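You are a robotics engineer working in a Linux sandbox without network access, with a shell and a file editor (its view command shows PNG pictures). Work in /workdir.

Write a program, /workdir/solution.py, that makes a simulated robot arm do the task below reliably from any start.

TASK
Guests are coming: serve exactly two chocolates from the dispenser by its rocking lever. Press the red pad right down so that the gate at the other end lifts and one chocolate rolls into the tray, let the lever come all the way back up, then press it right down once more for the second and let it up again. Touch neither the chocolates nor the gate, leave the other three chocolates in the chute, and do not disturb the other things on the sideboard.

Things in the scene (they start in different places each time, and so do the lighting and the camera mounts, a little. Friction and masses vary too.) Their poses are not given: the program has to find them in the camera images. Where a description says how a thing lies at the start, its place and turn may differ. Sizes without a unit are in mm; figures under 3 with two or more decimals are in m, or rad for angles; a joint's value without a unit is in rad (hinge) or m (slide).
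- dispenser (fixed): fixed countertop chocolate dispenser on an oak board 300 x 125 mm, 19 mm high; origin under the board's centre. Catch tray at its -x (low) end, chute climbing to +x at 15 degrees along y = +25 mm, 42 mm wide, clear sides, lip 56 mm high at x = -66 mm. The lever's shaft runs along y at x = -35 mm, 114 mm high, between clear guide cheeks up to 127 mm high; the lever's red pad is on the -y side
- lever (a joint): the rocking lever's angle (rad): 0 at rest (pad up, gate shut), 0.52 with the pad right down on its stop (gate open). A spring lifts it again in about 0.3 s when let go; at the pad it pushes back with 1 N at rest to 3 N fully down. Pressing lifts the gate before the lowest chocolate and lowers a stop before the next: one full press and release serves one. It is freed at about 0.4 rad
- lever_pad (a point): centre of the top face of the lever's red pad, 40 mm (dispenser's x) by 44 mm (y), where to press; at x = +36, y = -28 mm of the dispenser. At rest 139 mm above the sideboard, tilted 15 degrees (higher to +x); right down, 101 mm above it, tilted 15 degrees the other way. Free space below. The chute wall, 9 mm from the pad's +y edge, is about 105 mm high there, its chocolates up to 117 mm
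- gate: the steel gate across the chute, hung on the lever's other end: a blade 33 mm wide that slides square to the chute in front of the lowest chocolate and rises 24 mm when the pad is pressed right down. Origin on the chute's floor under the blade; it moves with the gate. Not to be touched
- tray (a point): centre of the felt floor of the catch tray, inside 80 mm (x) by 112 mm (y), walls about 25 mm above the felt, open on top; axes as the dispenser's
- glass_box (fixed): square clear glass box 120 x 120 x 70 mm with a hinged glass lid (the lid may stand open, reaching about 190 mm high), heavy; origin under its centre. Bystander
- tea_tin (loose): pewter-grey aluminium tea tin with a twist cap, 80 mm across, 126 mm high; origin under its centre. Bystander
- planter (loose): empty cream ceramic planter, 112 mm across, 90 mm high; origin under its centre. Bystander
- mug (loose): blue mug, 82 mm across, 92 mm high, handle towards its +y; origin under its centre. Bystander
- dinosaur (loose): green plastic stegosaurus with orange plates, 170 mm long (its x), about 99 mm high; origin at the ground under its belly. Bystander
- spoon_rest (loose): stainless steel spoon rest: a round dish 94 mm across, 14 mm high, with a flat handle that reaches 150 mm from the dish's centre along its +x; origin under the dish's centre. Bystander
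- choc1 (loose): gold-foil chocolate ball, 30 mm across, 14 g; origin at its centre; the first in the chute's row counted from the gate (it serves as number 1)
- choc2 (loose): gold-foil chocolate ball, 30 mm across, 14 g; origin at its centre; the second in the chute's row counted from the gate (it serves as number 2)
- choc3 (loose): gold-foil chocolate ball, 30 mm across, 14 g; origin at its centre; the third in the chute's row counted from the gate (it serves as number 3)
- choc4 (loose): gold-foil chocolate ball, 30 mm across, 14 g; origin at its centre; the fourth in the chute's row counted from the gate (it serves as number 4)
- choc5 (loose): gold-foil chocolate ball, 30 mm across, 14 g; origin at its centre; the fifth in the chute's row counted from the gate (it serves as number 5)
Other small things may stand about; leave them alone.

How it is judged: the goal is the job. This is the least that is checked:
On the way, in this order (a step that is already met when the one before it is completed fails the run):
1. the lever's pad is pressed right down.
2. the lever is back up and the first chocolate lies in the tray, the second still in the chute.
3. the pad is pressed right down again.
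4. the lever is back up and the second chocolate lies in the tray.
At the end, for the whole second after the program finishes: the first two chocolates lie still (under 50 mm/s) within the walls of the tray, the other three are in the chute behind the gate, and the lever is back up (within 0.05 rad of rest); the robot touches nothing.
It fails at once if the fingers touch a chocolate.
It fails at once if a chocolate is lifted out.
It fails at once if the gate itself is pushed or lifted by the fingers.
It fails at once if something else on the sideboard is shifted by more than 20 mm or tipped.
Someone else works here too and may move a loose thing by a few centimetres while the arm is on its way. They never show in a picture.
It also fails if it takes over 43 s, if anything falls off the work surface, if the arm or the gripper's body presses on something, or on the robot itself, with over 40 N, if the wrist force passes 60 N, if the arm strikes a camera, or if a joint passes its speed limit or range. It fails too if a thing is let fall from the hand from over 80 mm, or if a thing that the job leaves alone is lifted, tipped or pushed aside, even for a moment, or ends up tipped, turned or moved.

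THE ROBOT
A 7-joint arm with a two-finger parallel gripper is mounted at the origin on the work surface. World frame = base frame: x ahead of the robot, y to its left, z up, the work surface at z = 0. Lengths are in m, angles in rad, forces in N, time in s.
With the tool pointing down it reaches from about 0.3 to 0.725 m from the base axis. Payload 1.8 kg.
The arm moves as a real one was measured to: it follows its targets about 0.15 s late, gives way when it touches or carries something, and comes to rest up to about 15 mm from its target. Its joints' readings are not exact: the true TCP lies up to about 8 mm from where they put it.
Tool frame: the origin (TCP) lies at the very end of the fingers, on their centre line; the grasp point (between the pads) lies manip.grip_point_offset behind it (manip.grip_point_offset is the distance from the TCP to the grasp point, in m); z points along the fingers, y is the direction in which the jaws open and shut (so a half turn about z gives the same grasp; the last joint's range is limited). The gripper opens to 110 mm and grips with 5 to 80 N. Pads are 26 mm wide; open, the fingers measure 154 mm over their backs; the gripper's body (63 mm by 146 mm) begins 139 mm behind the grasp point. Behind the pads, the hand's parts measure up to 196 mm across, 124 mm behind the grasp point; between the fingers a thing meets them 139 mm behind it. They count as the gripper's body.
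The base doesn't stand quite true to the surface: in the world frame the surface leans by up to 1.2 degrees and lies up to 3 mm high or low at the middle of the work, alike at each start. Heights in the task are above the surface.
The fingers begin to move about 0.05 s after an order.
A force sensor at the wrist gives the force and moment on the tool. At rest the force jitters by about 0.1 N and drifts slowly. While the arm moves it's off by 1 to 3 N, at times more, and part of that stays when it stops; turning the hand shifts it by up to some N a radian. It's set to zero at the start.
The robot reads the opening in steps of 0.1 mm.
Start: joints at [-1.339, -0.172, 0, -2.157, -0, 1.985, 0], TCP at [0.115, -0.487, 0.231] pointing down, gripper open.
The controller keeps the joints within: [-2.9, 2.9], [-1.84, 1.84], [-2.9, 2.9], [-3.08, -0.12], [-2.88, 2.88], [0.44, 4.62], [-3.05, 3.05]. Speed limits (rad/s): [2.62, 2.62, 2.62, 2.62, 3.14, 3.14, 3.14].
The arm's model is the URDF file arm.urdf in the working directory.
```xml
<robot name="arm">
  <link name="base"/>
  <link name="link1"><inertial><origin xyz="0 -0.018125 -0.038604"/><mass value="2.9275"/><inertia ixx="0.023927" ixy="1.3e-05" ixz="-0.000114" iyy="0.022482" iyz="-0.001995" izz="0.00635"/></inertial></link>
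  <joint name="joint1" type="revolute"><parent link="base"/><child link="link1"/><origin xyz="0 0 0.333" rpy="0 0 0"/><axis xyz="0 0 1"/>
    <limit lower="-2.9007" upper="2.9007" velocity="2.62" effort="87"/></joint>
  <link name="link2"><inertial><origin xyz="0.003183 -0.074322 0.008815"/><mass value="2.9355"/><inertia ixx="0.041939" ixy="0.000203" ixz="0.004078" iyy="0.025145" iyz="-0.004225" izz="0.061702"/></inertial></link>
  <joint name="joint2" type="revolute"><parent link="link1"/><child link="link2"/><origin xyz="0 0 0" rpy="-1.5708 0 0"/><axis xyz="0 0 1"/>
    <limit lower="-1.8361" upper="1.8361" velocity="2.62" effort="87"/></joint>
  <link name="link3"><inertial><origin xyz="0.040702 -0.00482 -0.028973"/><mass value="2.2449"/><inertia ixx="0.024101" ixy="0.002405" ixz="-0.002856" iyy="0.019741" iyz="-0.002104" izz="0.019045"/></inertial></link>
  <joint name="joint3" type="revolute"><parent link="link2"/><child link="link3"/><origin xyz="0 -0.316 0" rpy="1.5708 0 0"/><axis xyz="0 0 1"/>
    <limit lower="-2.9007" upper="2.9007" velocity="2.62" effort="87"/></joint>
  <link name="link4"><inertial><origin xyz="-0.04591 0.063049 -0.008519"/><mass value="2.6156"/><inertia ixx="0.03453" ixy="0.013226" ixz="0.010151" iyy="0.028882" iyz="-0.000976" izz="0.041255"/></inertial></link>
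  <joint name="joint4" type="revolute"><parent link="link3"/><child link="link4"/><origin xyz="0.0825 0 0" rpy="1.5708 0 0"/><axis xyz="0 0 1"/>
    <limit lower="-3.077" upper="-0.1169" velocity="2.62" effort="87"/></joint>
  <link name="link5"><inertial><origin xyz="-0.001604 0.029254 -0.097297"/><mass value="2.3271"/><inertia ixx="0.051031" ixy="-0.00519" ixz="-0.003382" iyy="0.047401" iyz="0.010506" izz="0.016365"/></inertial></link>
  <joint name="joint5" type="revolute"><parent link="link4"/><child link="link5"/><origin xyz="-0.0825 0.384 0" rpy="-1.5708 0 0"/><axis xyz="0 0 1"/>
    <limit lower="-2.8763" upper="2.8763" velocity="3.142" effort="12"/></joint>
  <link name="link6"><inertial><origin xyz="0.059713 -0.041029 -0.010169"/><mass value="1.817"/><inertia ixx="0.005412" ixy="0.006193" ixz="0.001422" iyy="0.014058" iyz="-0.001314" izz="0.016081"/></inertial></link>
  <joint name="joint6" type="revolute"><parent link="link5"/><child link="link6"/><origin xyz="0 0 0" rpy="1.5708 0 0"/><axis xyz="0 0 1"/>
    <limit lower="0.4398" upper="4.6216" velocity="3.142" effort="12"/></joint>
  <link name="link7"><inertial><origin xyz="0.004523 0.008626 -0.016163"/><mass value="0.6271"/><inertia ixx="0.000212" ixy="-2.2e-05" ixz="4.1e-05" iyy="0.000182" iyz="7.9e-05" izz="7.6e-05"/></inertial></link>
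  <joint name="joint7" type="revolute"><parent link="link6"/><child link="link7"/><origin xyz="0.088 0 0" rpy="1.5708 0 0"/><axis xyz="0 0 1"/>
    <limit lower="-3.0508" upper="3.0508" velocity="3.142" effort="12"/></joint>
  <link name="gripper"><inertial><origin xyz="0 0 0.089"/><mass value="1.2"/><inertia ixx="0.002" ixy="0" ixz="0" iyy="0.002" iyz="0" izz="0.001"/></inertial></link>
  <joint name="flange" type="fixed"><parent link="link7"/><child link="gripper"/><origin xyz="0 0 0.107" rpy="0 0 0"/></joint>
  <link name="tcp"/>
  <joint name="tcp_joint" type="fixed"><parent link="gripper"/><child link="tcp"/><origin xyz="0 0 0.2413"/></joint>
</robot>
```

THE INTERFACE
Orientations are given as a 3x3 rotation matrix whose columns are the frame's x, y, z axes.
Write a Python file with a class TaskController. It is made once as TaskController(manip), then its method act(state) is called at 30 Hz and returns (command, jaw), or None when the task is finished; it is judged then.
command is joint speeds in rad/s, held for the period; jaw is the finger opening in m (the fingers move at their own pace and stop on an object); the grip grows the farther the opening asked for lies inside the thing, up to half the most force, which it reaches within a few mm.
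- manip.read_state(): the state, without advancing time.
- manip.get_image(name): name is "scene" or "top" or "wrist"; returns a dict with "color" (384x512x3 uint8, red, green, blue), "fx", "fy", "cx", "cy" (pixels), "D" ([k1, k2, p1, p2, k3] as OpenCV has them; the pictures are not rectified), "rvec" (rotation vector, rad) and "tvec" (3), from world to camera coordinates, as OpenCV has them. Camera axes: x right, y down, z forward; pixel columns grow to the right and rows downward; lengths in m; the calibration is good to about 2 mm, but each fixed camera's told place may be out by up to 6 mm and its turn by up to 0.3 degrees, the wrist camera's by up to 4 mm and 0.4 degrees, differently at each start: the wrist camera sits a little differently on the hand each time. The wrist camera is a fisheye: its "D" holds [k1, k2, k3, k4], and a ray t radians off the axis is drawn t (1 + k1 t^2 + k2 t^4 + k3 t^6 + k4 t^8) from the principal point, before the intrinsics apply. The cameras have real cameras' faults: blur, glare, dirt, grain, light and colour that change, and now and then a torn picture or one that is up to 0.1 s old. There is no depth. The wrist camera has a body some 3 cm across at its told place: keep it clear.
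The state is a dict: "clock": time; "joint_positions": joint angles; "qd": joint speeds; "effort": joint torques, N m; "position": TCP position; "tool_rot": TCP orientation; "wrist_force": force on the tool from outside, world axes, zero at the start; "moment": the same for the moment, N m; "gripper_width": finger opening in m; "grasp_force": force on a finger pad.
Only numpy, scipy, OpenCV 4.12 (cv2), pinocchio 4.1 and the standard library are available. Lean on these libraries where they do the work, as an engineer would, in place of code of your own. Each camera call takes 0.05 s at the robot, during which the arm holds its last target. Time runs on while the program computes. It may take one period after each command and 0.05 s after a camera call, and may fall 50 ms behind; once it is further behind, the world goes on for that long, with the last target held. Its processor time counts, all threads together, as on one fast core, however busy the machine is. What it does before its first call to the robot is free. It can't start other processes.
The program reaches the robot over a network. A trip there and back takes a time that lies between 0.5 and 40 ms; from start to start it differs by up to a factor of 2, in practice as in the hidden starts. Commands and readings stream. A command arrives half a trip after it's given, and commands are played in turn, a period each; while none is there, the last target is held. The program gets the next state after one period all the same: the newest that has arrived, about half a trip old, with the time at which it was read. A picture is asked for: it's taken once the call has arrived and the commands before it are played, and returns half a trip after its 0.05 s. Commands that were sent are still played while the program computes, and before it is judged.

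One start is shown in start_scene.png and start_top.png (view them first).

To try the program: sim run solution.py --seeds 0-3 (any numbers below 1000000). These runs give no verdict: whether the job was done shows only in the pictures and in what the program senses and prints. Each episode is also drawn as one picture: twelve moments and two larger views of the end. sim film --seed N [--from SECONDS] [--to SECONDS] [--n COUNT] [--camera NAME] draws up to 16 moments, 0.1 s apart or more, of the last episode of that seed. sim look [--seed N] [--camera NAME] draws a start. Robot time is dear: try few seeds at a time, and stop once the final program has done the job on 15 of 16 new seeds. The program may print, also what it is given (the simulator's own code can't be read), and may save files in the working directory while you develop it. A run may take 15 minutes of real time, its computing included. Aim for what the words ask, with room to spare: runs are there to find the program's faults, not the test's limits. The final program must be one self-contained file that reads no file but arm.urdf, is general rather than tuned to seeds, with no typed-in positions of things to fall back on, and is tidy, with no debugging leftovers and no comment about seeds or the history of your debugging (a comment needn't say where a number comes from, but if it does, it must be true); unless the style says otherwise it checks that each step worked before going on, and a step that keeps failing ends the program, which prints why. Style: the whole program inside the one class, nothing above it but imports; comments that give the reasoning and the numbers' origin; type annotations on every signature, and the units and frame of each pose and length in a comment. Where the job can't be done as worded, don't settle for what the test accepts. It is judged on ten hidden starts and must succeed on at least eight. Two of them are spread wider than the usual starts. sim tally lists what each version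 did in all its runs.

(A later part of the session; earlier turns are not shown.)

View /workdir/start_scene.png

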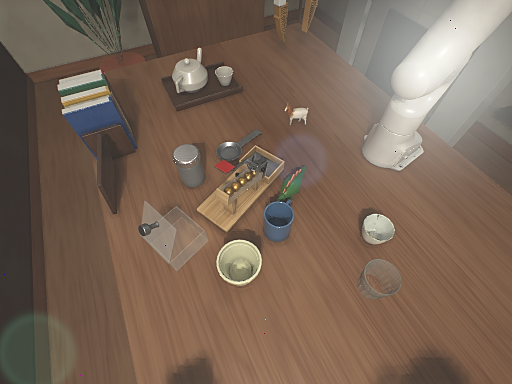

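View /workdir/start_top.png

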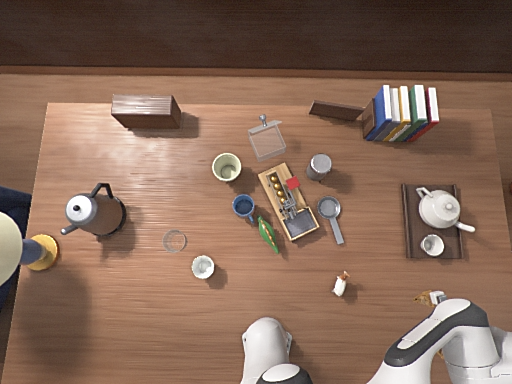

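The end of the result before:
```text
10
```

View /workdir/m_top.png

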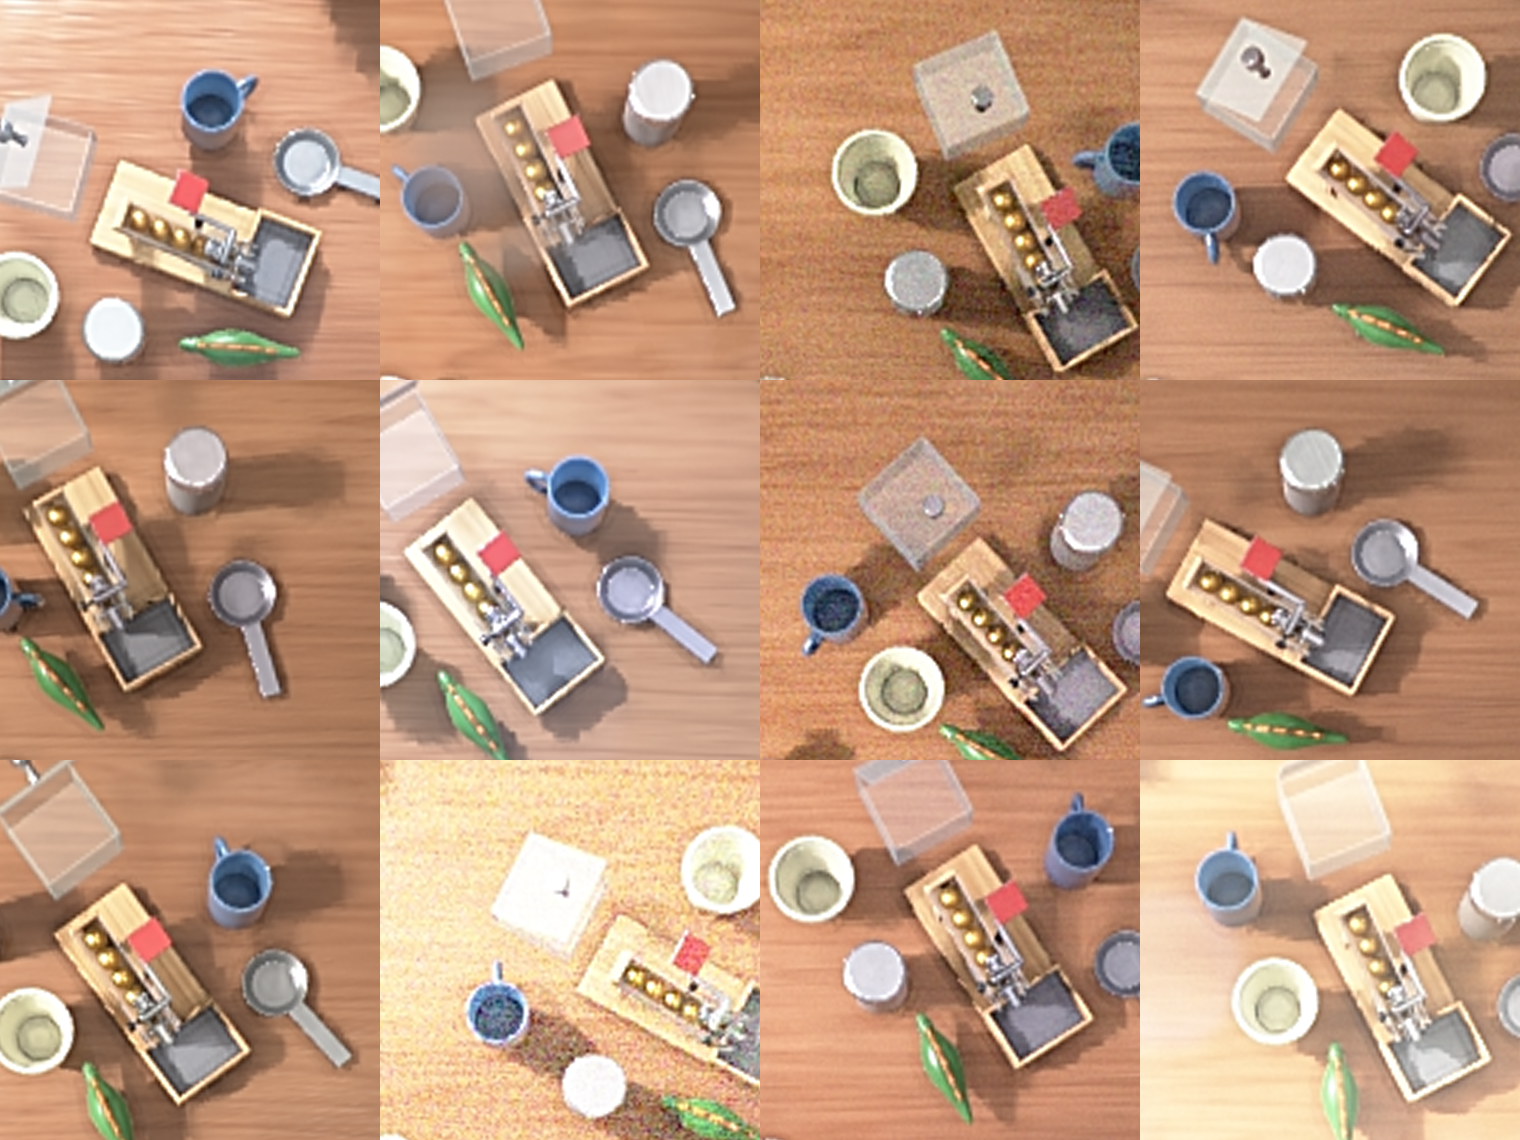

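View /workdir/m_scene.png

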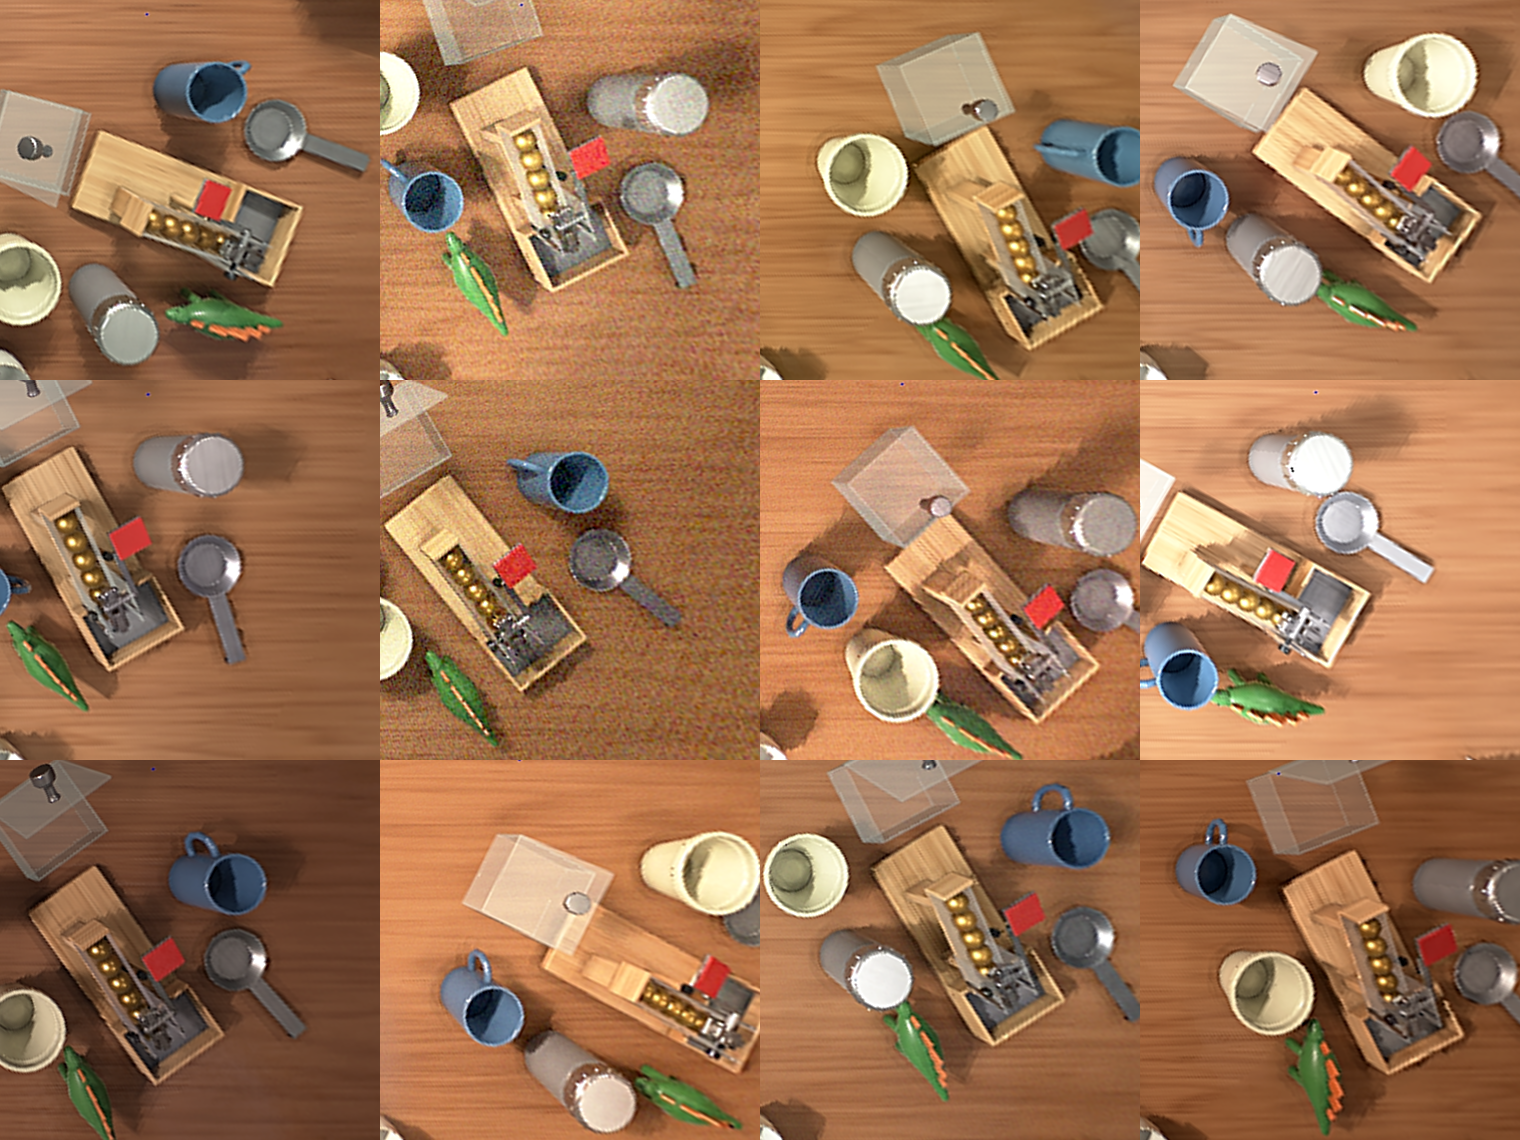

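```bash
cd /workdir; cat > solution.py <<'E'
from collections import deque
from typing import Any, Generator, Optional

import cv2
import numpy as np
import pinocchio as pin


class TaskController:
    Steps = Generator[np.ndarray, None, Any]

    class Abort(Exception):
        pass

    DT = 1 / 30
    PAD_UP = np.array([0.036, -0.028, 0.139])
    PAD_DOWN_Z = 0.101
    TRAY = np.array([-0.105, 0.0, 0.021])
    LAG = 6

    def __init__(self, manip: Any) -> None:
        cv2.setNumThreads(1)
        self.manip = manip
        self.model = pin.buildModelFromUrdf("arm.urdf")
        self.data = self.model.createData()
        self.tcp = self.model.getFrameId("tcp")
        self.script = self.run()
        self.bias = np.zeros(3)

    def act(self, state):
        self.state = state
        speeds = next(self.script, None)
        return None if speeds is None else (speeds, 0.0)

    def note(self, *a): pass

    def run(self):
        self.q = np.array(self.state["joint_positions"])
        self.goal = np.array(self.state["position"])
        R = self.state["tool_rot"]
        self.heading = np.arctan2(R[1][0], R[0][0])
        self.trail = deque([self.goal] * self.LAG, maxlen=self.LAG)
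        self.pad, self.yaw, s = self.search([self.manip.get_image(n) for n in ("top", "scene")])
        print(self.pad, self.yaw, s)
        yield from self.move(self.goal + [0, 0, 0.07], 0.7)
        yield from self.move(self.pad + [0, 0, 0.15], 3.0, self.yaw - np.pi / 2)
        yield from self.hold(0.7)
        self.note("high")
        yield from self.move(self.pad + [0, 0, 0.07], 1.0)
        yield from self.hold(0.7)
        self.note("mid")
        yield from self.move(self.pad + [0, 0, 0.025], 0.8)
        yield from self.hold(0.7)
        self.note("low")
        for k in range(2):
            f0 = self.state["wrist_force"][2]
            while self.state["wrist_force"][2] - f0 < 9 and self.state["position"][2] > 0.085 and self.goal[2] > 0.06:
                yield self.track(self.goal - [0, 0, 0.025 * self.DT], (1, 1, 0))
            yield from self.hold(1.0, (0, 0, 0))
            self.note("down")
            yield from self.move(self.pad + [0, 0, 0.025], 1.5, None, (1, 1, 0))
            yield from self.hold(1.0)
            self.note("up")
        yield from self.move(self.pad + [0, 0, 0.07], 1.0)
        yield from self.hold(0.5)
        self.note("end")

    def track(self, goal, trim=(1, 1, 1)):
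        self.bias += 2.0 * self.DT * np.array(trim) * (self.trail[0] - self.state["position"])
        self.bias = np.clip(self.bias, -0.025, 0.025)
        self.goal = goal
        self.trail.append(goal)
        rot = self.turn(self.heading) @ np.diag([1.0, -1.0, -1.0])
        q = self.q.copy()
        for _ in range(3):
            jac = pin.computeFrameJacobian(self.model, self.data, q, self.tcp, pin.LOCAL_WORLD_ALIGNED)
            pin.framesForwardKinematics(self.model, self.data, q)
            pose = self.data.oMf[self.tcp]
            err = np.r_[goal + self.bias - pose.translation, pin.log3(rot @ pose.rotation.T)]
            jac[:, 2] = 0
            q += jac.T @ np.linalg.solve(jac @ jac.T + 1e-4 * np.eye(6), err)
        speeds = (q - self.q) / self.DT
        speeds /= max(1.0, np.abs(speeds).max() / 1.8)
        self.q = self.q + speeds * self.DT
        return speeds

    def move(self, goal, seconds, heading=None, trim=(0, 0, 0)):
        start, h0 = self.goal, self.heading
        h1 = h0 if heading is None else heading
        for t in np.linspace(0, 1, round(seconds / self.DT) + 1)[1:]:
            s = t**3 * (10 - 15 * t + 6 * t * t)
            self.heading = h0 + s * (h1 - h0)
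            yield self.track(start + s * (goal - start), trim)

    def hold(self, seconds, trim=(1, 1, 1)):
        for _ in range(round(seconds / self.DT)):
            yield self.track(self.goal, trim)

    @staticmethod
    def turn(yaw):
        return pin.rpy.rpyToMatrix(0.0, 0.0, float(yaw))

    @staticmethod
    def grid(xs, ys, z):
        return np.stack(np.meshgrid(xs, ys, [z], indexing="ij"), -1)[:, :, 0]

    @staticmethod
    def project(view, points):
        K = np.array([[view["fx"], 0, view["cx"]], [0, view["fy"], view["cy"]], [0, 0, 1.0]])
        lens = cv2.fisheye if len(view["D"]) == 4 else cv2
        rvec, tvec, D = (np.asarray(view[k], float) for k in ("rvec", "tvec", "D"))
        uv = lens.projectPoints(np.ascontiguousarray(points).reshape(-1, 1, 3), rvec, tvec, K, D)[0]
        return uv.reshape(*points.shape[:-1], 2).astype(np.float32)

    def sample(self, view, points):
        return cv2.remap(cv2.GaussianBlur(view["color"], (3, 3), 0), self.project(view, points), None, cv2.INTER_LINEAR).astype(np.float32)

    @staticmethod
    def redness(rgb):
        r, g, b = np.moveaxis(rgb, -1, 0)
        return (r - g - np.abs(g - b)) / (r + 20)

    @staticmethod
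    def yellowness(rgb):
        r, g, b = np.moveaxis(rgb, -1, 0)
        return (np.minimum(r, g) - b) / (g + 20)

    def yaw_scores(self, view, pad, yaws):
        felt = self.grid(np.linspace(-0.14, -0.075, 7), np.linspace(-0.05, 0.05, 11), 0.04).reshape(-1, 3)
        rim = self.grid(np.linspace(-0.14, -0.075, 10), [-0.0595, 0.0595], 0.044).reshape(-1, 3)
        board = self.grid(np.linspace(-0.02, 0.14, 12), [-0.055, 0.055], 0.019).reshape(-1, 3)
        model = np.vstack([felt, rim, board]) - self.PAD_UP
        y = self.yellowness(self.sample(view, np.array([pad + model @ self.turn(a).T for a in yaws])))
        n = len(felt)
        return np.percentile(y[:, n:], 30, axis=1) * 0.5 + 0.5 * y[:, n:].mean(1) - np.abs(y[:, :n]).mean(1)

    def search(self, views):
        plane = self.grid(np.arange(0.25, 0.82, 0.005), np.arange(-0.45, 0.45, 0.005), self.PAD_UP[2])
        maps = []
        for v in views:
            red = self.redness(self.sample(v, plane))
            red = cv2.blur(red, (5, 5))
            maps.append(cv2.blur(cv2.morphologyEx(np.maximum(red, np.median(red)), cv2.MORPH_TOPHAT, np.ones((15, 15))), (5, 5)))
        spot = np.mean(maps, 0)
        yaws = np.radians(np.arange(-180, 180, 3))
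        found = []
        for _ in range(3):
            i, j = np.unravel_index(spot.argmax(), spot.shape)
            fit = np.mean([self.yaw_scores(v, plane[i, j], yaws) for v in views], 0)
            found.append((spot[i, j] * fit.max(), plane[i, j], yaws[fit.argmax()], [m[i, j] for m in maps], fit.max(), fit[np.cos(yaws - yaws[fit.argmax()]) < 0.9].max()))
            spot[max(i - 10, 0):i + 11, max(j - 10, 0):j + 11] = 0
        self.found = found
        best = max(found, key=lambda f: f[0])
        return best[1], best[2], best[0]
E
cat > t1.py <<'E'
import numpy as np,pickle,glob,time
from solution import TaskController as T
np.set_printoptions(precision=3,suppress=True)
t=T(None)
for f in sorted(glob.glob('d/start*')):
    d=pickle.load(open(f,'rb')); t0=time.time()
    t.search([d['top'],d['scene']]); dt=time.time()-t0
    print(' | '.join(f"{a[0]:.3f} {a[1][:2]} {np.degrees(a[2]):.0f} {np.array(a[3])} {a[4]:.2f} {a[5]:.2f}" for a in t.found[:2]), round(dt,2), [round(np.degrees(t.search([d[n]])[1])) for n in('top','scene')])
E
python3 t1.py
```

```text
0.032 [ 0.545 -0.005] 63 [0.338 0.452] 0.08 0.07 | 0.000 [ 0.81 -0.31] -126 [0.02  0.036] 0.01 0.01 0.05 [66, 72]
0.042 [0.6 0. ] 24 [0.28  0.473] 0.11 0.08 | 0.003 [ 0.475 -0.395] 93 [0.    0.114] 0.05 0.04 0.04 [135, 24]
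0.065 [ 0.515 -0.135] 30 [0.357 0.457] 0.16 0.13 | 0.002 [ 0.815 -0.37 ] -123 [0.051 0.088] 0.03 -0.02 0.03 [27, 81]
0.058 [ 0.585 -0.08 ] 54 [0.416 0.486] 0.13 0.10 | 0.003 [0.51  0.035] -156 [0.057 0.071] 0.05 0.00 0.04 [54, 105]
0.073 [0.6 0.1] 30 [0.385 0.493] 0.17 0.09 | 0.001 [ 0.815 -0.365] -120 [0.036 0.078] 0.02 -0.01 0.03 [30, 27]
0.016 [0.565 0.09 ] 93 [0.34  0.507] 0.04 0.03 | 0.001 [ 0.815 -0.305] -168 [0.008 0.15 ] 0.02 0.01 0.03 [-132, 39]
0.053 [ 0.51  -0.095] 45 [0.416 0.459] 0.12 0.09 | 0.010 [ 0.395 -0.39 ] -114 [0.056 0.059] 0.17 0.04 0.04 [150, 90]
0.049 [0.56 0.09] 63 [0.389 0.466] 0.11 0.10 | 0.002 [ 0.81 -0.38] -126 [0.068 0.057] 0.04 -0.01 0.03 [63, 114]
0.063 [0.55  0.055] 36 [0.365 0.438] 0.16 0.10 | 0.001 [ 0.815 -0.38 ] -120 [0.051 0.068] 0.02 -0.02 0.04 [33, 36]
0.050 [ 0.53  -0.155] 60 [0.4   0.406] 0.12 0.09 | 0.007 [ 0.815 -0.365] -27 [0.186 0.105] 0.05 0.02 0.03 [60, -120]
0.049 [ 0.6  -0.07] 33 [0.354 0.468] 0.12 0.08 | 0.003 [ 0.815 -0.37 ] -120 [0.045 0.081] 0.05 -0.02 0.03 [30, 30]
0.045 [ 0.565 -0.11 ] 24 [0.288 0.485] 0.12 0.09 | 0.001 [ 0.815 -0.37 ] -117 [0.069 0.055] 0.02 0.01 0.03 [30, 24]
```

```bash
cd /workdir; cat > dbg_tail.py <<'E'

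import pickle, time
_B = TaskController
class TaskController(_B):
    def __init__(s, m):
        super().__init__(m); s.log=[]; s.ims=[]
    def note(s, tag):
        s.ims.append((tag, s.state, {n: s.manip.get_image(n) for n in ('wrist','top','scene')}))
    def act(s, st):
        r = super().act(st)
        s.log.append(np.r_[st['clock'], s.goal, s.bias, st['position'], st['wrist_force'], st['gripper_width'], np.array(st['tool_rot'])[:2,2]])
        if r is None:
            f=f'd/run_{time.time_ns()}.pkl'; print(f)
            pickle.dump(dict(log=np.array(s.log), ims=s.ims, pad=s.pad, yaw=s.yaw), open(f,'wb'))
        return r
E
cat solution.py dbg_tail.py > dbg.py; sim run dbg.py --seeds 4
```

```text
seed 4: ran (25.37 s)
  peaks (forces smoothed over 0.04 s; joint_speed as a share of its limit): {'wrist_N': 10.94, 'joint_speed': 0.45}
  printed:
    [0.6   0.1   0.139] 0.5235987755982988 0.07322052
    d/run_1799188604300507753.pkl
seed 4 drawn, picture: /workdir/pics/film_13_4.png
1 run
```

```bash
cd /workdir; cat > v2.py <<'E'
import numpy as np,cv2,pickle,glob,sys
np.set_printoptions(precision=4,suppress=True,linewidth=200,threshold=100000)
d=pickle.load(open(sorted(glob.glob('d/run*'))[int(sys.argv[1])],'rb'))
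o=[i[2]['wrist']['color'][...,::-1] for i in d['ims']]
o+=[d['ims'][-1][2][n]['color'][...,::-1] for n in('top','scene')]
while len(o)%3:o.append(o[0]*0)
cv2.imwrite('m.png',np.vstack([np.hstack(o[i:i+3]) for i in range(0,len(o),3)]))
print(d['log'][100:480:4])
E
python3 v2.py -1
```

View /workdir/m.png

View /workdir/pics/film_13_4.png

```text
[[ 3.4917  0.5944  0.0932  0.2891  0.      0.      0.      0.5782  0.0771  0.2858  0.7649  1.5315 -0.2422  0.0004  0.0306  0.0061]
 [ 3.625   0.5987  0.0984  0.289   0.      0.      0.      0.5907  0.0906  0.2854  0.3508  1.5564 -0.2693  0.0004  0.0286  0.0075]
 [ 3.7583  0.5999  0.0999  0.289   0.      0.      0.      0.5978  0.098   0.2857  0.4317  0.8207  0.224   0.0004  0.0246  0.0076]
 [ 3.8917  0.6     0.1     0.289  -0.0002 -0.0002  0.0004  0.601   0.1007  0.2863  0.1261  0.3027 -0.3766  0.0004  0.021   0.0072]
 [ 4.025   0.6     0.1     0.289  -0.0006 -0.0004  0.001   0.6016  0.1006  0.2868  0.2042  0.0052 -0.5507  0.0004  0.0184  0.0066]
 [ 4.1583  0.6     0.1     0.289  -0.001  -0.0004  0.0015  0.6013  0.1     0.2877 -0.0417 -0.4353 -0.0998  0.0004  0.0171  0.0063]
 [ 4.2917  0.6     0.1     0.289  -0.0013 -0.0004  0.0017  0.6011  0.0999  0.2882  0.2768 -0.1605 -0.4631  0.0004  0.0164  0.0062]
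 [ 4.425   0.6     0.1     0.289  -0.0015 -0.0004  0.0019  0.6009  0.0999  0.2884  0.4008 -0.1098  0.0068  0.0004  0.0159  0.0061]
 [ 4.5583  0.6     0.1     0.289  -0.0017 -0.0004  0.002   0.6007  0.1     0.2884  0.2486  0.1385 -0.3379  0.0004  0.0155  0.006 ]
 [ 4.95    0.6     0.1     0.2862 -0.0017 -0.0004  0.002   0.6006  0.1     0.2885  0.3293  0.0481 -0.026   0.0004  0.0152  0.006 ]
 [ 5.0833  0.6     0.1     0.276  -0.0017 -0.0004  0.002   0.6006  0.1     0.2885  0.3103  0.142  -0.0644  0.0004  0.0151  0.0059]
 [ 5.2167  0.6     0.1     0.2589 -0.0017 -0.0004  0.002   0.5997  0.0999  0.2859  1.3878 -0.0393  0.6856  0.0004  0.0104  0.0052]
 [ 5.35    0.6     0.1     0.2391 -0.0017 -0.0004  0.002   0.5941  0.099   0.2735 -1.6029 -0.3252  0.1398  0.0004 -0.0114  0.0017]
 [ 5.4833  0.6     0.1     0.222  -0.0017 -0.0004  0.002   0.592   0.0987  0.2534  0.9827 -1.1543 -0.8098  0.0004 -0.0242 -0.0002]
 [ 5.6167  0.6     0.1     0.2118 -0.0017 -0.0004  0.002   0.5922  0.0988  0.2318  0.9721  0.6044 -0.3271  0.0004 -0.0285 -0.0007]
 [ 5.75    0.6     0.1     0.209  -0.0017 -0.0004  0.002   0.5923  0.0988  0.2162  1.2572  0.057  -0.1258  0.0004 -0.0286 -0.0006]
 [ 5.8833  0.6     0.1     0.209  -0.0002 -0.0001  0.002   0.5925  0.0988  0.2099 -0.2484 -0.2933 -0.6379  0.0004 -0.026  -0.0002]
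 [ 6.0167  0.6     0.1     0.209   0.0017  0.0001  0.0018  0.5936  0.099   0.2097  0.4257  0.0281  0.253   0.0004 -0.0224  0.0004]
 [ 6.15    0.6     0.1     0.209   0.0032  0.0004  0.0016  0.5945  0.0992  0.2099  0.3236  0.1278 -0.3256  0.0004 -0.0197  0.0008]
 [ 6.2833  0.6     0.1     0.209   0.0046  0.0006  0.0014  0.5952  0.0992  0.21   -0.1672 -0.1718  0.013   0.0004 -0.018   0.0011]
 [ 6.4167  0.6     0.1     0.209   0.0058  0.0008  0.0011  0.5957  0.0993  0.2102  0.3464 -0.3593  0.026   0.0004 -0.0165  0.0014]
 [ 6.8083  0.6     0.1     0.2088  0.0063  0.0009  0.0009  0.5975  0.0996  0.2097  0.0605  0.0422 -0.1454  0.0004 -0.0149  0.0017]
 [ 6.9417  0.6     0.1     0.2043  0.0063  0.0009  0.0009  0.5977  0.0996  0.2096  0.3695 -0.0522  0.282   0.0004 -0.0149  0.0017]
 [ 7.075   0.6     0.1     0.1934  0.0063  0.0009  0.0009  0.5977  0.0996  0.209  -0.095  -0.3486  0.5901  0.0004 -0.0155  0.0016]
 [ 7.2083  0.6     0.1     0.1796  0.0063  0.0009  0.0009  0.5987  0.0998  0.204   0.361  -0.6453  1.0304  0.0004 -0.0175  0.0014]
 [ 7.3417  0.6     0.1     0.1687  0.0063  0.0009  0.0009  0.5994  0.0999  0.1907  1.2454  0.2498  0.7448  0.0004 -0.0213  0.001 ]
 [ 7.475   0.6     0.1     0.1642  0.0063  0.0009  0.0009  0.5995  0.1     0.1747  0.0717  0.7847  0.2171  0.0004 -0.0249  0.0007]
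 [ 7.6083  0.6     0.1     0.164   0.0063  0.0008  0.001   0.5999  0.1001  0.1649  0.309   0.2573 -0.2776  0.0004 -0.0252  0.0008]
 [ 7.7417  0.6     0.1     0.164   0.0062  0.0008  0.0012  0.6007  0.1003  0.1634  0.4388 -0.1446  0.2488  0.0004 -0.0228  0.0012]
 [ 7.875   0.6     0.1     0.164   0.0059  0.0007  0.0013  0.6012  0.1004  0.1636  0.5731  0.1202 -0.229   0.0004 -0.0211  0.0015]
 [ 8.0083  0.6     0.1     0.164   0.0056  0.0006  0.0014  0.6013  0.1004  0.1636  0.349   0.1961 -0.165   0.0004 -0.021   0.0015]
 [ 8.1417  0.6     0.1     0.164   0.0053  0.0005  0.0015  0.6013  0.1003  0.1636  0.5194  0.0966 -0.0825  0.0004 -0.021   0.0015]
 [ 8.275   0.6     0.1     0.1632  0.0049  0.0004  0.0016  0.6013  0.1003  0.1636  0.4792  0.3    -0.3157  0.0004 -0.021   0.0015]
 [ 8.6667  0.6     0.1     0.1598  0.0046  0.0003  0.0016  0.6013  0.1003  0.1636  0.441   0.2485 -0.1257  0.0004 -0.021   0.0015]
 [ 8.8     0.6     0.1     0.1565  0.0043  0.0003  0.0016  0.6009  0.1002  0.1631  0.9072  0.3431  0.1765  0.0004 -0.0218  0.0013]
 [ 8.9333  0.6     0.1     0.1532  0.0042  0.0003  0.0016  0.5998  0.1     0.1605  0.8781  0.4961  0.2843  0.0004 -0.0227  0.0012]
 [ 9.0667  0.6     0.1     0.1498  0.0044  0.0003  0.0016  0.5988  0.0998  0.1571  0.2178  0.1886  0.3625  0.0004 -0.0229  0.0011]
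 [ 9.2     0.6     0.1     0.1465  0.0049  0.0004  0.0016  0.5982  0.0997  0.1543 -0.1213  0.4695  0.7017  0.0004 -0.022   0.0013]
 [ 9.3333  0.6     0.1     0.1432  0.0054  0.0005  0.0016  0.598   0.0997  0.1516  0.4307  0.1631  0.6132  0.0004 -0.021   0.0014]
 [ 9.4667  0.6     0.1     0.1398  0.0059  0.0005  0.0016  0.5983  0.0997  0.1484  0.5898  0.2488  0.4284  0.0004 -0.0206  0.0016]
 [ 9.6     0.6     0.1     0.1365  0.0062  0.0006  0.0016  0.5989  0.0998  0.1448  0.1831  0.0373  0.3329  0.0004 -0.0205  0.0016]
 [ 9.7333  0.6     0.1     0.1332  0.0064  0.0006  0.0016  0.5996  0.1     0.142  -0.037   0.1161  1.729   0.0004 -0.0201  0.0018]
 [ 9.8667  0.6     0.1     0.1298  0.0064  0.0005  0.0016  0.6001  0.1003  0.14   -0.0547 -0.0408  2.1499  0.0004 -0.0192  0.002 ]
 [10.      0.6     0.1     0.1265  0.0063  0.0004  0.0016  0.6007  0.1006  0.1373  0.2721  0.2169  2.5692  0.0004 -0.0177  0.0023]
 [10.1333  0.6     0.1     0.1232  0.006   0.0002  0.0016  0.6013  0.1008  0.1341  0.3713  0.9325  2.3259  0.0004 -0.0163  0.0025]
 [10.2667  0.6     0.1     0.1198  0.0056 -0.      0.0016  0.6017  0.1009  0.1309  0.6448  1.3348  2.0862  0.0004 -0.0153  0.0028]
 [10.4     0.6     0.1     0.1165  0.0051 -0.0003  0.0016  0.6019  0.101   0.1278  0.4926  1.6737  2.4655  0.0004 -0.014   0.003 ]
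 [10.5333  0.6     0.1     0.1132  0.0046 -0.0006  0.0016  0.6021  0.101   0.1249  0.7467  1.01    2.5065  0.0004 -0.0126  0.0033]
 [10.6667  0.6     0.1     0.1098  0.004  -0.0008  0.0016  0.6022  0.101   0.1218  1.0376  1.2506  3.1883  0.0004 -0.0111  0.0036]
 [10.8     0.6     0.1     0.1065  0.0034 -0.0011  0.0016  0.6022  0.1011  0.1189  1.6031  1.1416  2.9761  0.0004 -0.0097  0.0038]
 [10.9333  0.6     0.1     0.1032  0.0028 -0.0014  0.0016  0.6022  0.1011  0.1158  1.8005  2.1218  3.2488  0.0004 -0.0084  0.0041]
 [11.0667  0.6     0.1     0.0998  0.0023 -0.0017  0.0016  0.602   0.101   0.1127  1.7642  2.3207  4.1016  0.0004 -0.0074  0.0043]
 [11.2     0.6     0.1     0.0965  0.0018 -0.0019  0.0016  0.6017  0.1009  0.1095  1.5713  1.3475  3.7088  0.0004 -0.0068  0.0044]
 [11.3333  0.6     0.1     0.094   0.0015 -0.002   0.0016  0.6013  0.1006  0.1074  0.0827  1.7381  9.0218  0.0004 -0.0066  0.0043]
 [11.4667  0.6     0.1     0.094   0.0015 -0.002   0.0016  0.6013  0.1006  0.1073  0.2254  1.7685  9.8959  0.0004 -0.0065  0.0043]
 [11.6     0.6     0.1     0.094   0.0015 -0.002   0.0016  0.6013  0.1006  0.1073  0.126   1.7844 10.0884  0.0004 -0.0065  0.0043]
 [11.7333  0.6     0.1     0.094   0.0015 -0.002   0.0016  0.6013  0.1006  0.1073  0.2559  1.9104 10.1249  0.0004 -0.0065  0.0043]
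 [11.8667  0.6     0.1     0.094   0.0015 -0.002   0.0016  0.6013  0.1006  0.1073  0.2529  1.8389 10.1462  0.0004 -0.0065  0.0043]
 [12.      0.6     0.1     0.094   0.0015 -0.002   0.0016  0.6013  0.1006  0.1073  0.2828  1.8084 10.1227  0.0004 -0.0065  0.0043]
 [12.1333  0.6     0.1     0.094   0.0015 -0.002   0.0016  0.6013  0.1006  0.1073  0.1716  1.7945 10.2591  0.0004 -0.0065  0.0043]
 [12.2667  0.6     0.1     0.094   0.0015 -0.002   0.0016  0.6013  0.1006  0.1073  0.2528  1.8765  9.9686  0.0004 -0.0065  0.0043]
 [12.6583  0.6     0.1     0.0942  0.0012 -0.0022  0.0016  0.6013  0.1006  0.1073  0.2083  1.964  10.06    0.0004 -0.0065  0.0043]
 [12.7917  0.6     0.1     0.0961  0.0009 -0.0023  0.0016  0.6013  0.1006  0.1073  0.3446  1.8926 10.1901  0.0004 -0.0065  0.0043]
 [12.925   0.6     0.1     0.1008  0.0005 -0.0025  0.0016  0.6013  0.1006  0.1073  0.1074  1.8986 10.137   0.0004 -0.0065  0.0043]
 [13.0583  0.6     0.1     0.1087  0.0002 -0.0026  0.0016  0.6014  0.1006  0.1074 -0.065   1.7603  8.6314  0.0004 -0.0062  0.0044]
 [13.1917  0.6     0.1     0.119  -0.0002 -0.0028  0.0016  0.6017  0.1006  0.1083 -0.3966  1.7769  3.1996  0.0004 -0.0048  0.0046]
 [13.325   0.6     0.1     0.1305 -0.0008 -0.003   0.0016  0.6029  0.1006  0.1116 -1.6773  1.5699  2.9691  0.0004  0.0005  0.0053]
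 [13.4583  0.6     0.1     0.1418 -0.002  -0.003   0.0016  0.605   0.1001  0.1212  0.0069  0.7434  1.7899  0.0004  0.01    0.0063]
 [13.5917  0.6     0.1     0.1515 -0.0033 -0.0029  0.0016  0.6044  0.0993  0.1337 -0.7489  0.3829  0.4529  0.0004  0.0127  0.0062]
 [13.725   0.6     0.1     0.1587 -0.0042 -0.0026  0.0016  0.603   0.0985  0.1449 -0.1965 -0.3589  0.3411  0.0004  0.0135  0.0059]
 [13.8583  0.6     0.1     0.1627 -0.0049 -0.0022  0.0016  0.6023  0.0983  0.1531  0.8412 -0.4348 -0.1584  0.0004  0.0146  0.006 ]
 [13.9917  0.6     0.1     0.1639 -0.0054 -0.0017  0.0016  0.6015  0.0984  0.1584  0.3067  0.3178  0.4197  0.0004  0.014   0.0058]
 [14.125   0.6     0.1     0.164  -0.0056 -0.0014  0.002   0.6007  0.0988  0.1608  0.4908  0.676   0.0401  0.0004  0.0131  0.0056]
 [14.2583  0.6     0.1     0.164  -0.0057 -0.0011  0.0027  0.6002  0.0993  0.161   0.3486  0.0794 -0.2008  0.0004  0.012   0.0055]
 [14.3917  0.6     0.1     0.164  -0.0057 -0.001   0.0035  0.6     0.0996  0.161   0.204   0.0909 -0.231   0.0004  0.0116  0.0054]
 [14.525   0.6     0.1     0.164  -0.0058 -0.0009  0.0042  0.6001  0.0997  0.1616  0.4198 -0.0509  0.174   0.0004  0.0116  0.0054]
 [14.6583  0.6     0.1     0.164  -0.0058 -0.0008  0.0047  0.6002  0.0998  0.1625  0.5114  0.074   0.1411  0.0004  0.0118  0.0054]
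 [14.7917  0.6     0.1     0.164  -0.0058 -0.0008  0.005   0.6001  0.0999  0.1633  0.3    -0.0869 -0.1522  0.0004  0.0118  0.0054]
 [14.925   0.6     0.1     0.164  -0.0058 -0.0008  0.0051  0.6     0.0999  0.1637  0.3761  0.0938 -0.1492  0.0004  0.0117  0.0054]
 [15.0583  0.6     0.1     0.164  -0.0058 -0.0008  0.0052  0.6     0.0999  0.1638  0.2157 -0.0325 -0.1395  0.0004  0.0115  0.0054]
 [15.45    0.6     0.1     0.1607 -0.0058 -0.0008  0.0052  0.6     0.1     0.1639  0.3515 -0.0325  0.0264  0.0004  0.0115  0.0054]
 [15.5833  0.6     0.1     0.1573 -0.0058 -0.0007  0.0052  0.5999  0.1     0.1638  0.3716 -0.0574 -0.1322  0.0004  0.0113  0.0053]
 [15.7167  0.6     0.1     0.154  -0.0057 -0.0007  0.0052  0.5993  0.0999  0.1632  0.3718 -0.4567  0.2596  0.0004  0.0099  0.0051]
 [15.85    0.6     0.1     0.1507 -0.0051 -0.0006  0.0052  0.5969  0.0995  0.1608  0.0623 -0.3602  0.4375  0.0004  0.0048  0.0043]
 [15.9833  0.6     0.1     0.1473 -0.0038 -0.0004  0.0052  0.5942  0.099   0.1581 -0.1167 -0.3409 -0.3904  0.0004 -0.0009  0.0033]
 [16.1167  0.6     0.1     0.144  -0.002  -0.0001  0.0052  0.5927  0.0988  0.1557  0.5743  0.0609 -0.223   0.0004 -0.0055  0.0026]
 [16.25    0.6     0.1     0.1407  0.0001  0.0003  0.0052  0.5917  0.0986  0.1524 -0.6791 -0.1961  0.1728  0.0004 -0.0109  0.0018]
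 [16.3833  0.6     0.1     0.1373  0.0025  0.0006  0.0052  0.591   0.0985  0.1486 -0.3804  0.049  -0.3063  0.0004 -0.0161  0.001 ]
 [16.5167  0.6     0.1     0.134   0.0047  0.001   0.0052  0.5921  0.0987  0.1449  0.1392 -0.1802  0.2708  0.0004 -0.0163  0.0011]
 [16.65    0.6     0.1     0.1307  0.0065  0.0013  0.0052  0.5938  0.099   0.1416 -0.021  -0.0218  0.8415  0.0004 -0.016   0.0012]
 [16.7833  0.6     0.1     0.1273  0.008   0.0015  0.0052  0.5946  0.0994  0.1393 -1.0276 -0.0934  1.8547  0.0004 -0.0186  0.0009]
 [16.9167  0.6     0.1     0.124   0.0093  0.0016  0.0052  0.5956  0.0997  0.1366 -0.8557 -0.0074  2.0293  0.0004 -0.0199  0.0007]
 [17.05    0.6     0.1     0.1207  0.0103  0.0017  0.0052  0.5968  0.0999  0.1334 -0.6205  0.7856  2.4861  0.0004 -0.0205  0.0007]
 [17.1833  0.6     0.1     0.1173  0.0109  0.0017  0.0052  0.598   0.1001  0.1301 -1.3044  0.741   2.5647  0.0004 -0.0209  0.0007]
 [17.3167  0.6     0.1     0.114   0.0113  0.0016  0.0052  0.5989  0.1002  0.127  -1.2621  0.6926  3.2589  0.0004 -0.0212  0.0008]]
```

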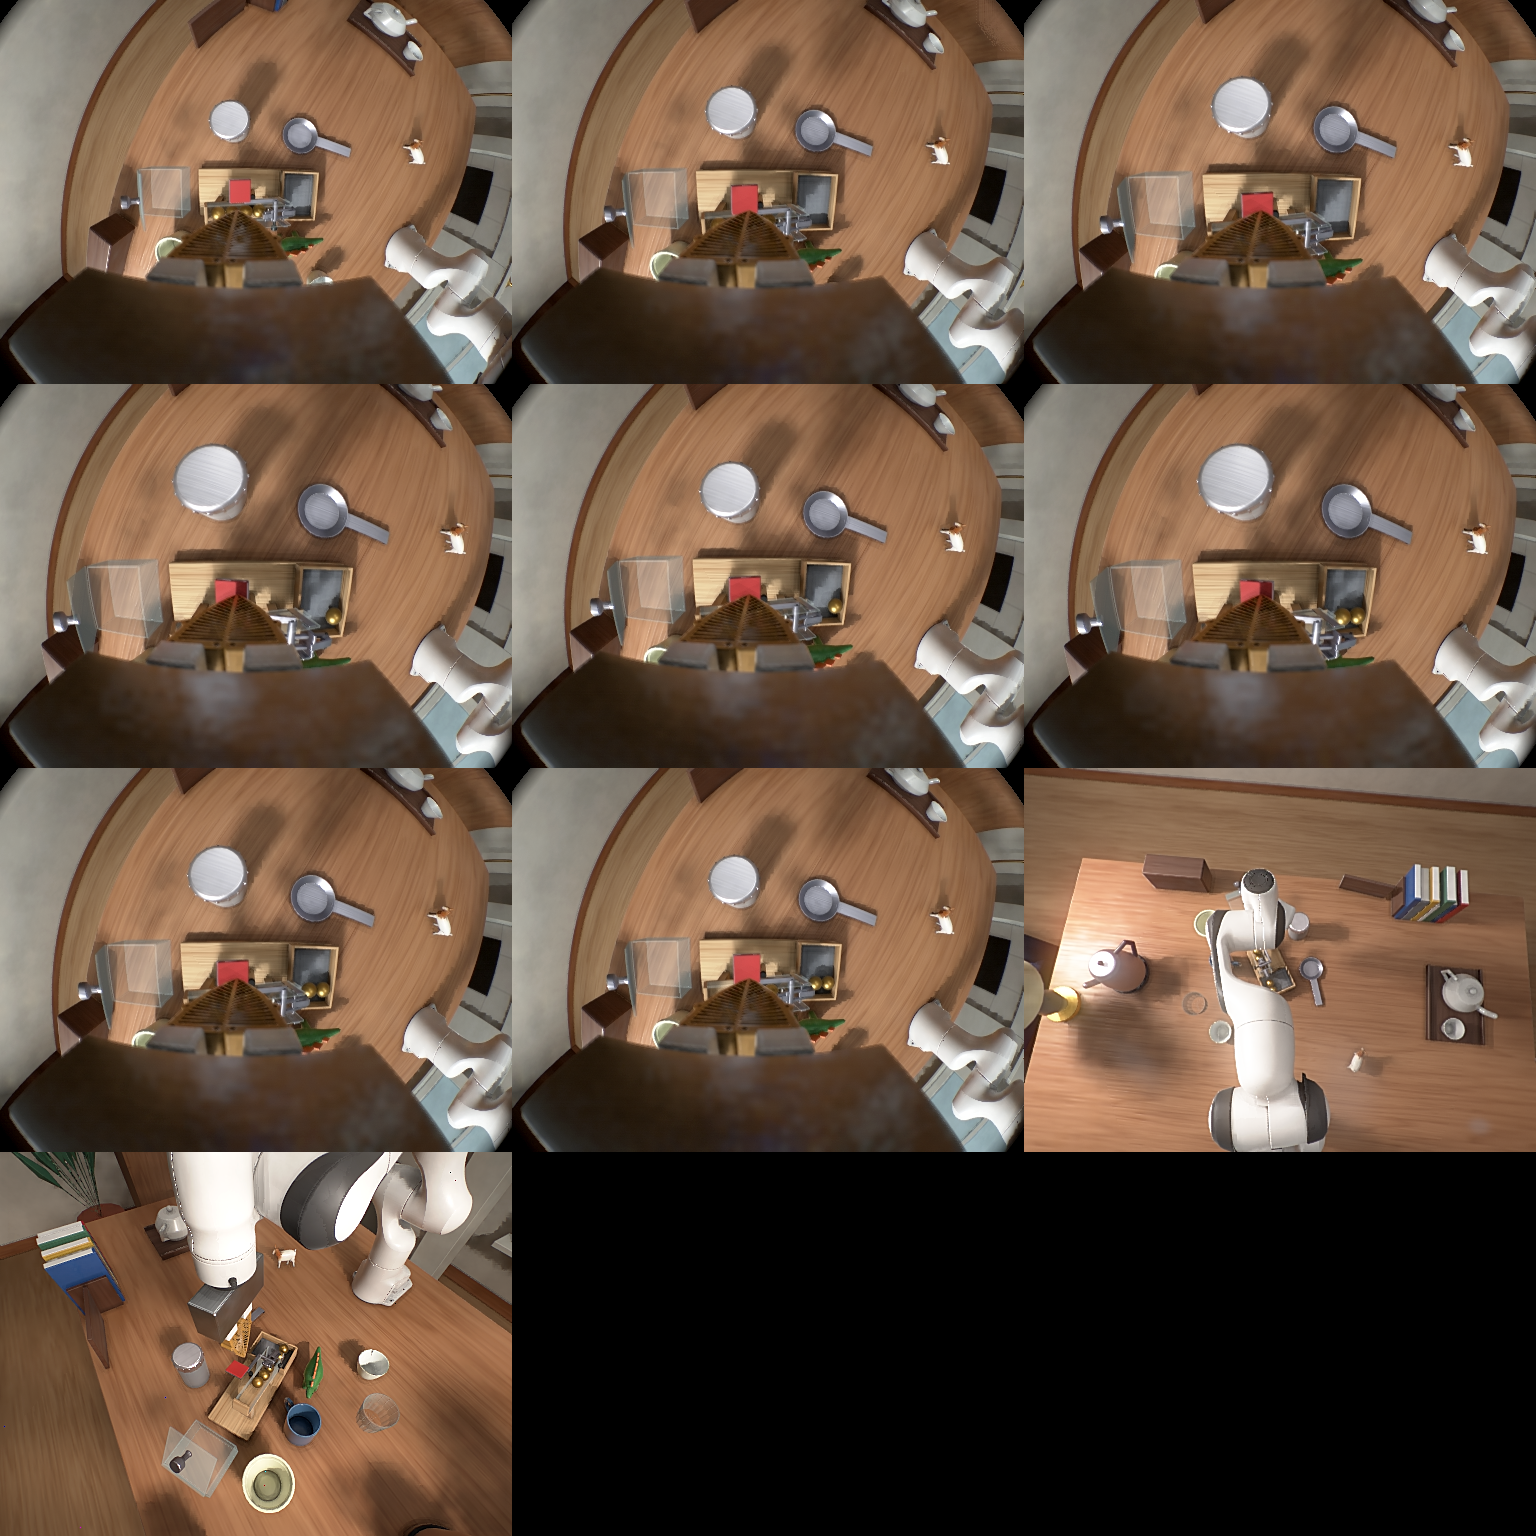

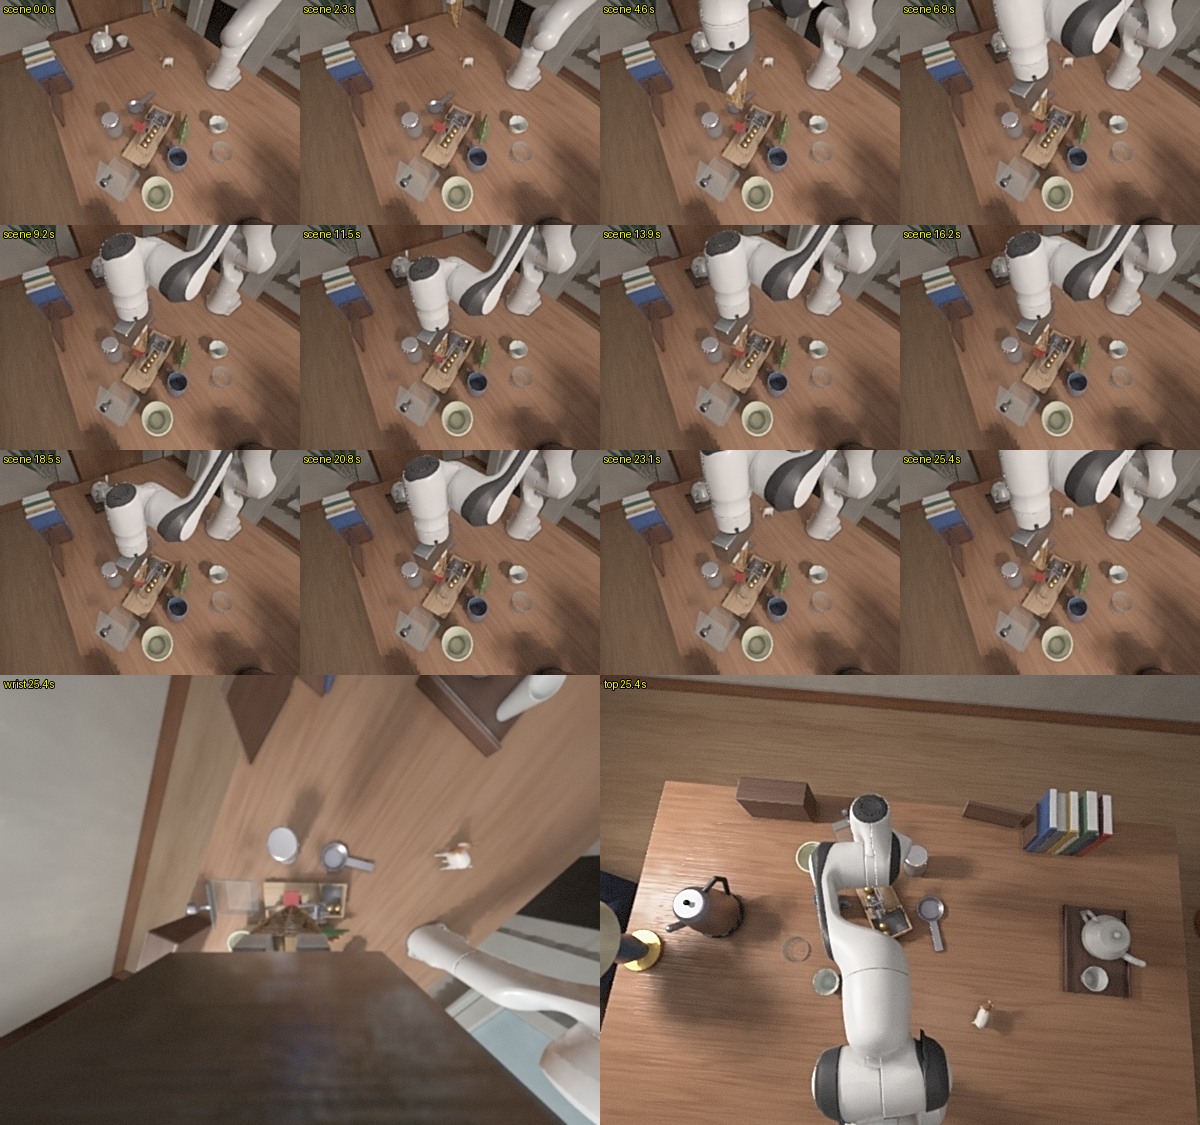

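```bash
cd /workdir; cat > v3.py <<'E'
import numpy as np,cv2,pickle,glob,sys
from solution import TaskController as T
t=T(None)
d=pickle.load(open(sorted(glob.glob('d/run*'))[-1],'rb'))
o=[]
for k,z in((0,.019),(0,.044),(1,.139),(-1,.036)):
    v=d['ims'][k][2]['wrist']
    g=t.grid(np.arange(-.18,.18,.0005),np.arange(.1,-.1,-.0005),z).transpose(1,0,2)
    P=d['pad']+(g-t.PAD_UP)@t.turn(d['yaw']).T+[0,0,.005]
    im=cv2.remap(v['color'][...,::-1].copy(),t.project(v,P),None,cv2.INTER_CUBIC)
    for x in range(-150,151,50): cv2.putText(im,f'|{x}',(360+2*x,20),0,.4,(255,255,255))
    for y in range(-50,51,50): cv2.putText(im,f'_{y}',(0,200-2*y),0,.4,(255,255,255))
    o.append(im)
cv2.imwrite('m.png',np.vstack([np.hstack(o[:2]),np.hstack(o[2:])]))
E
python3 v3.py
```

View /workdir/m.png

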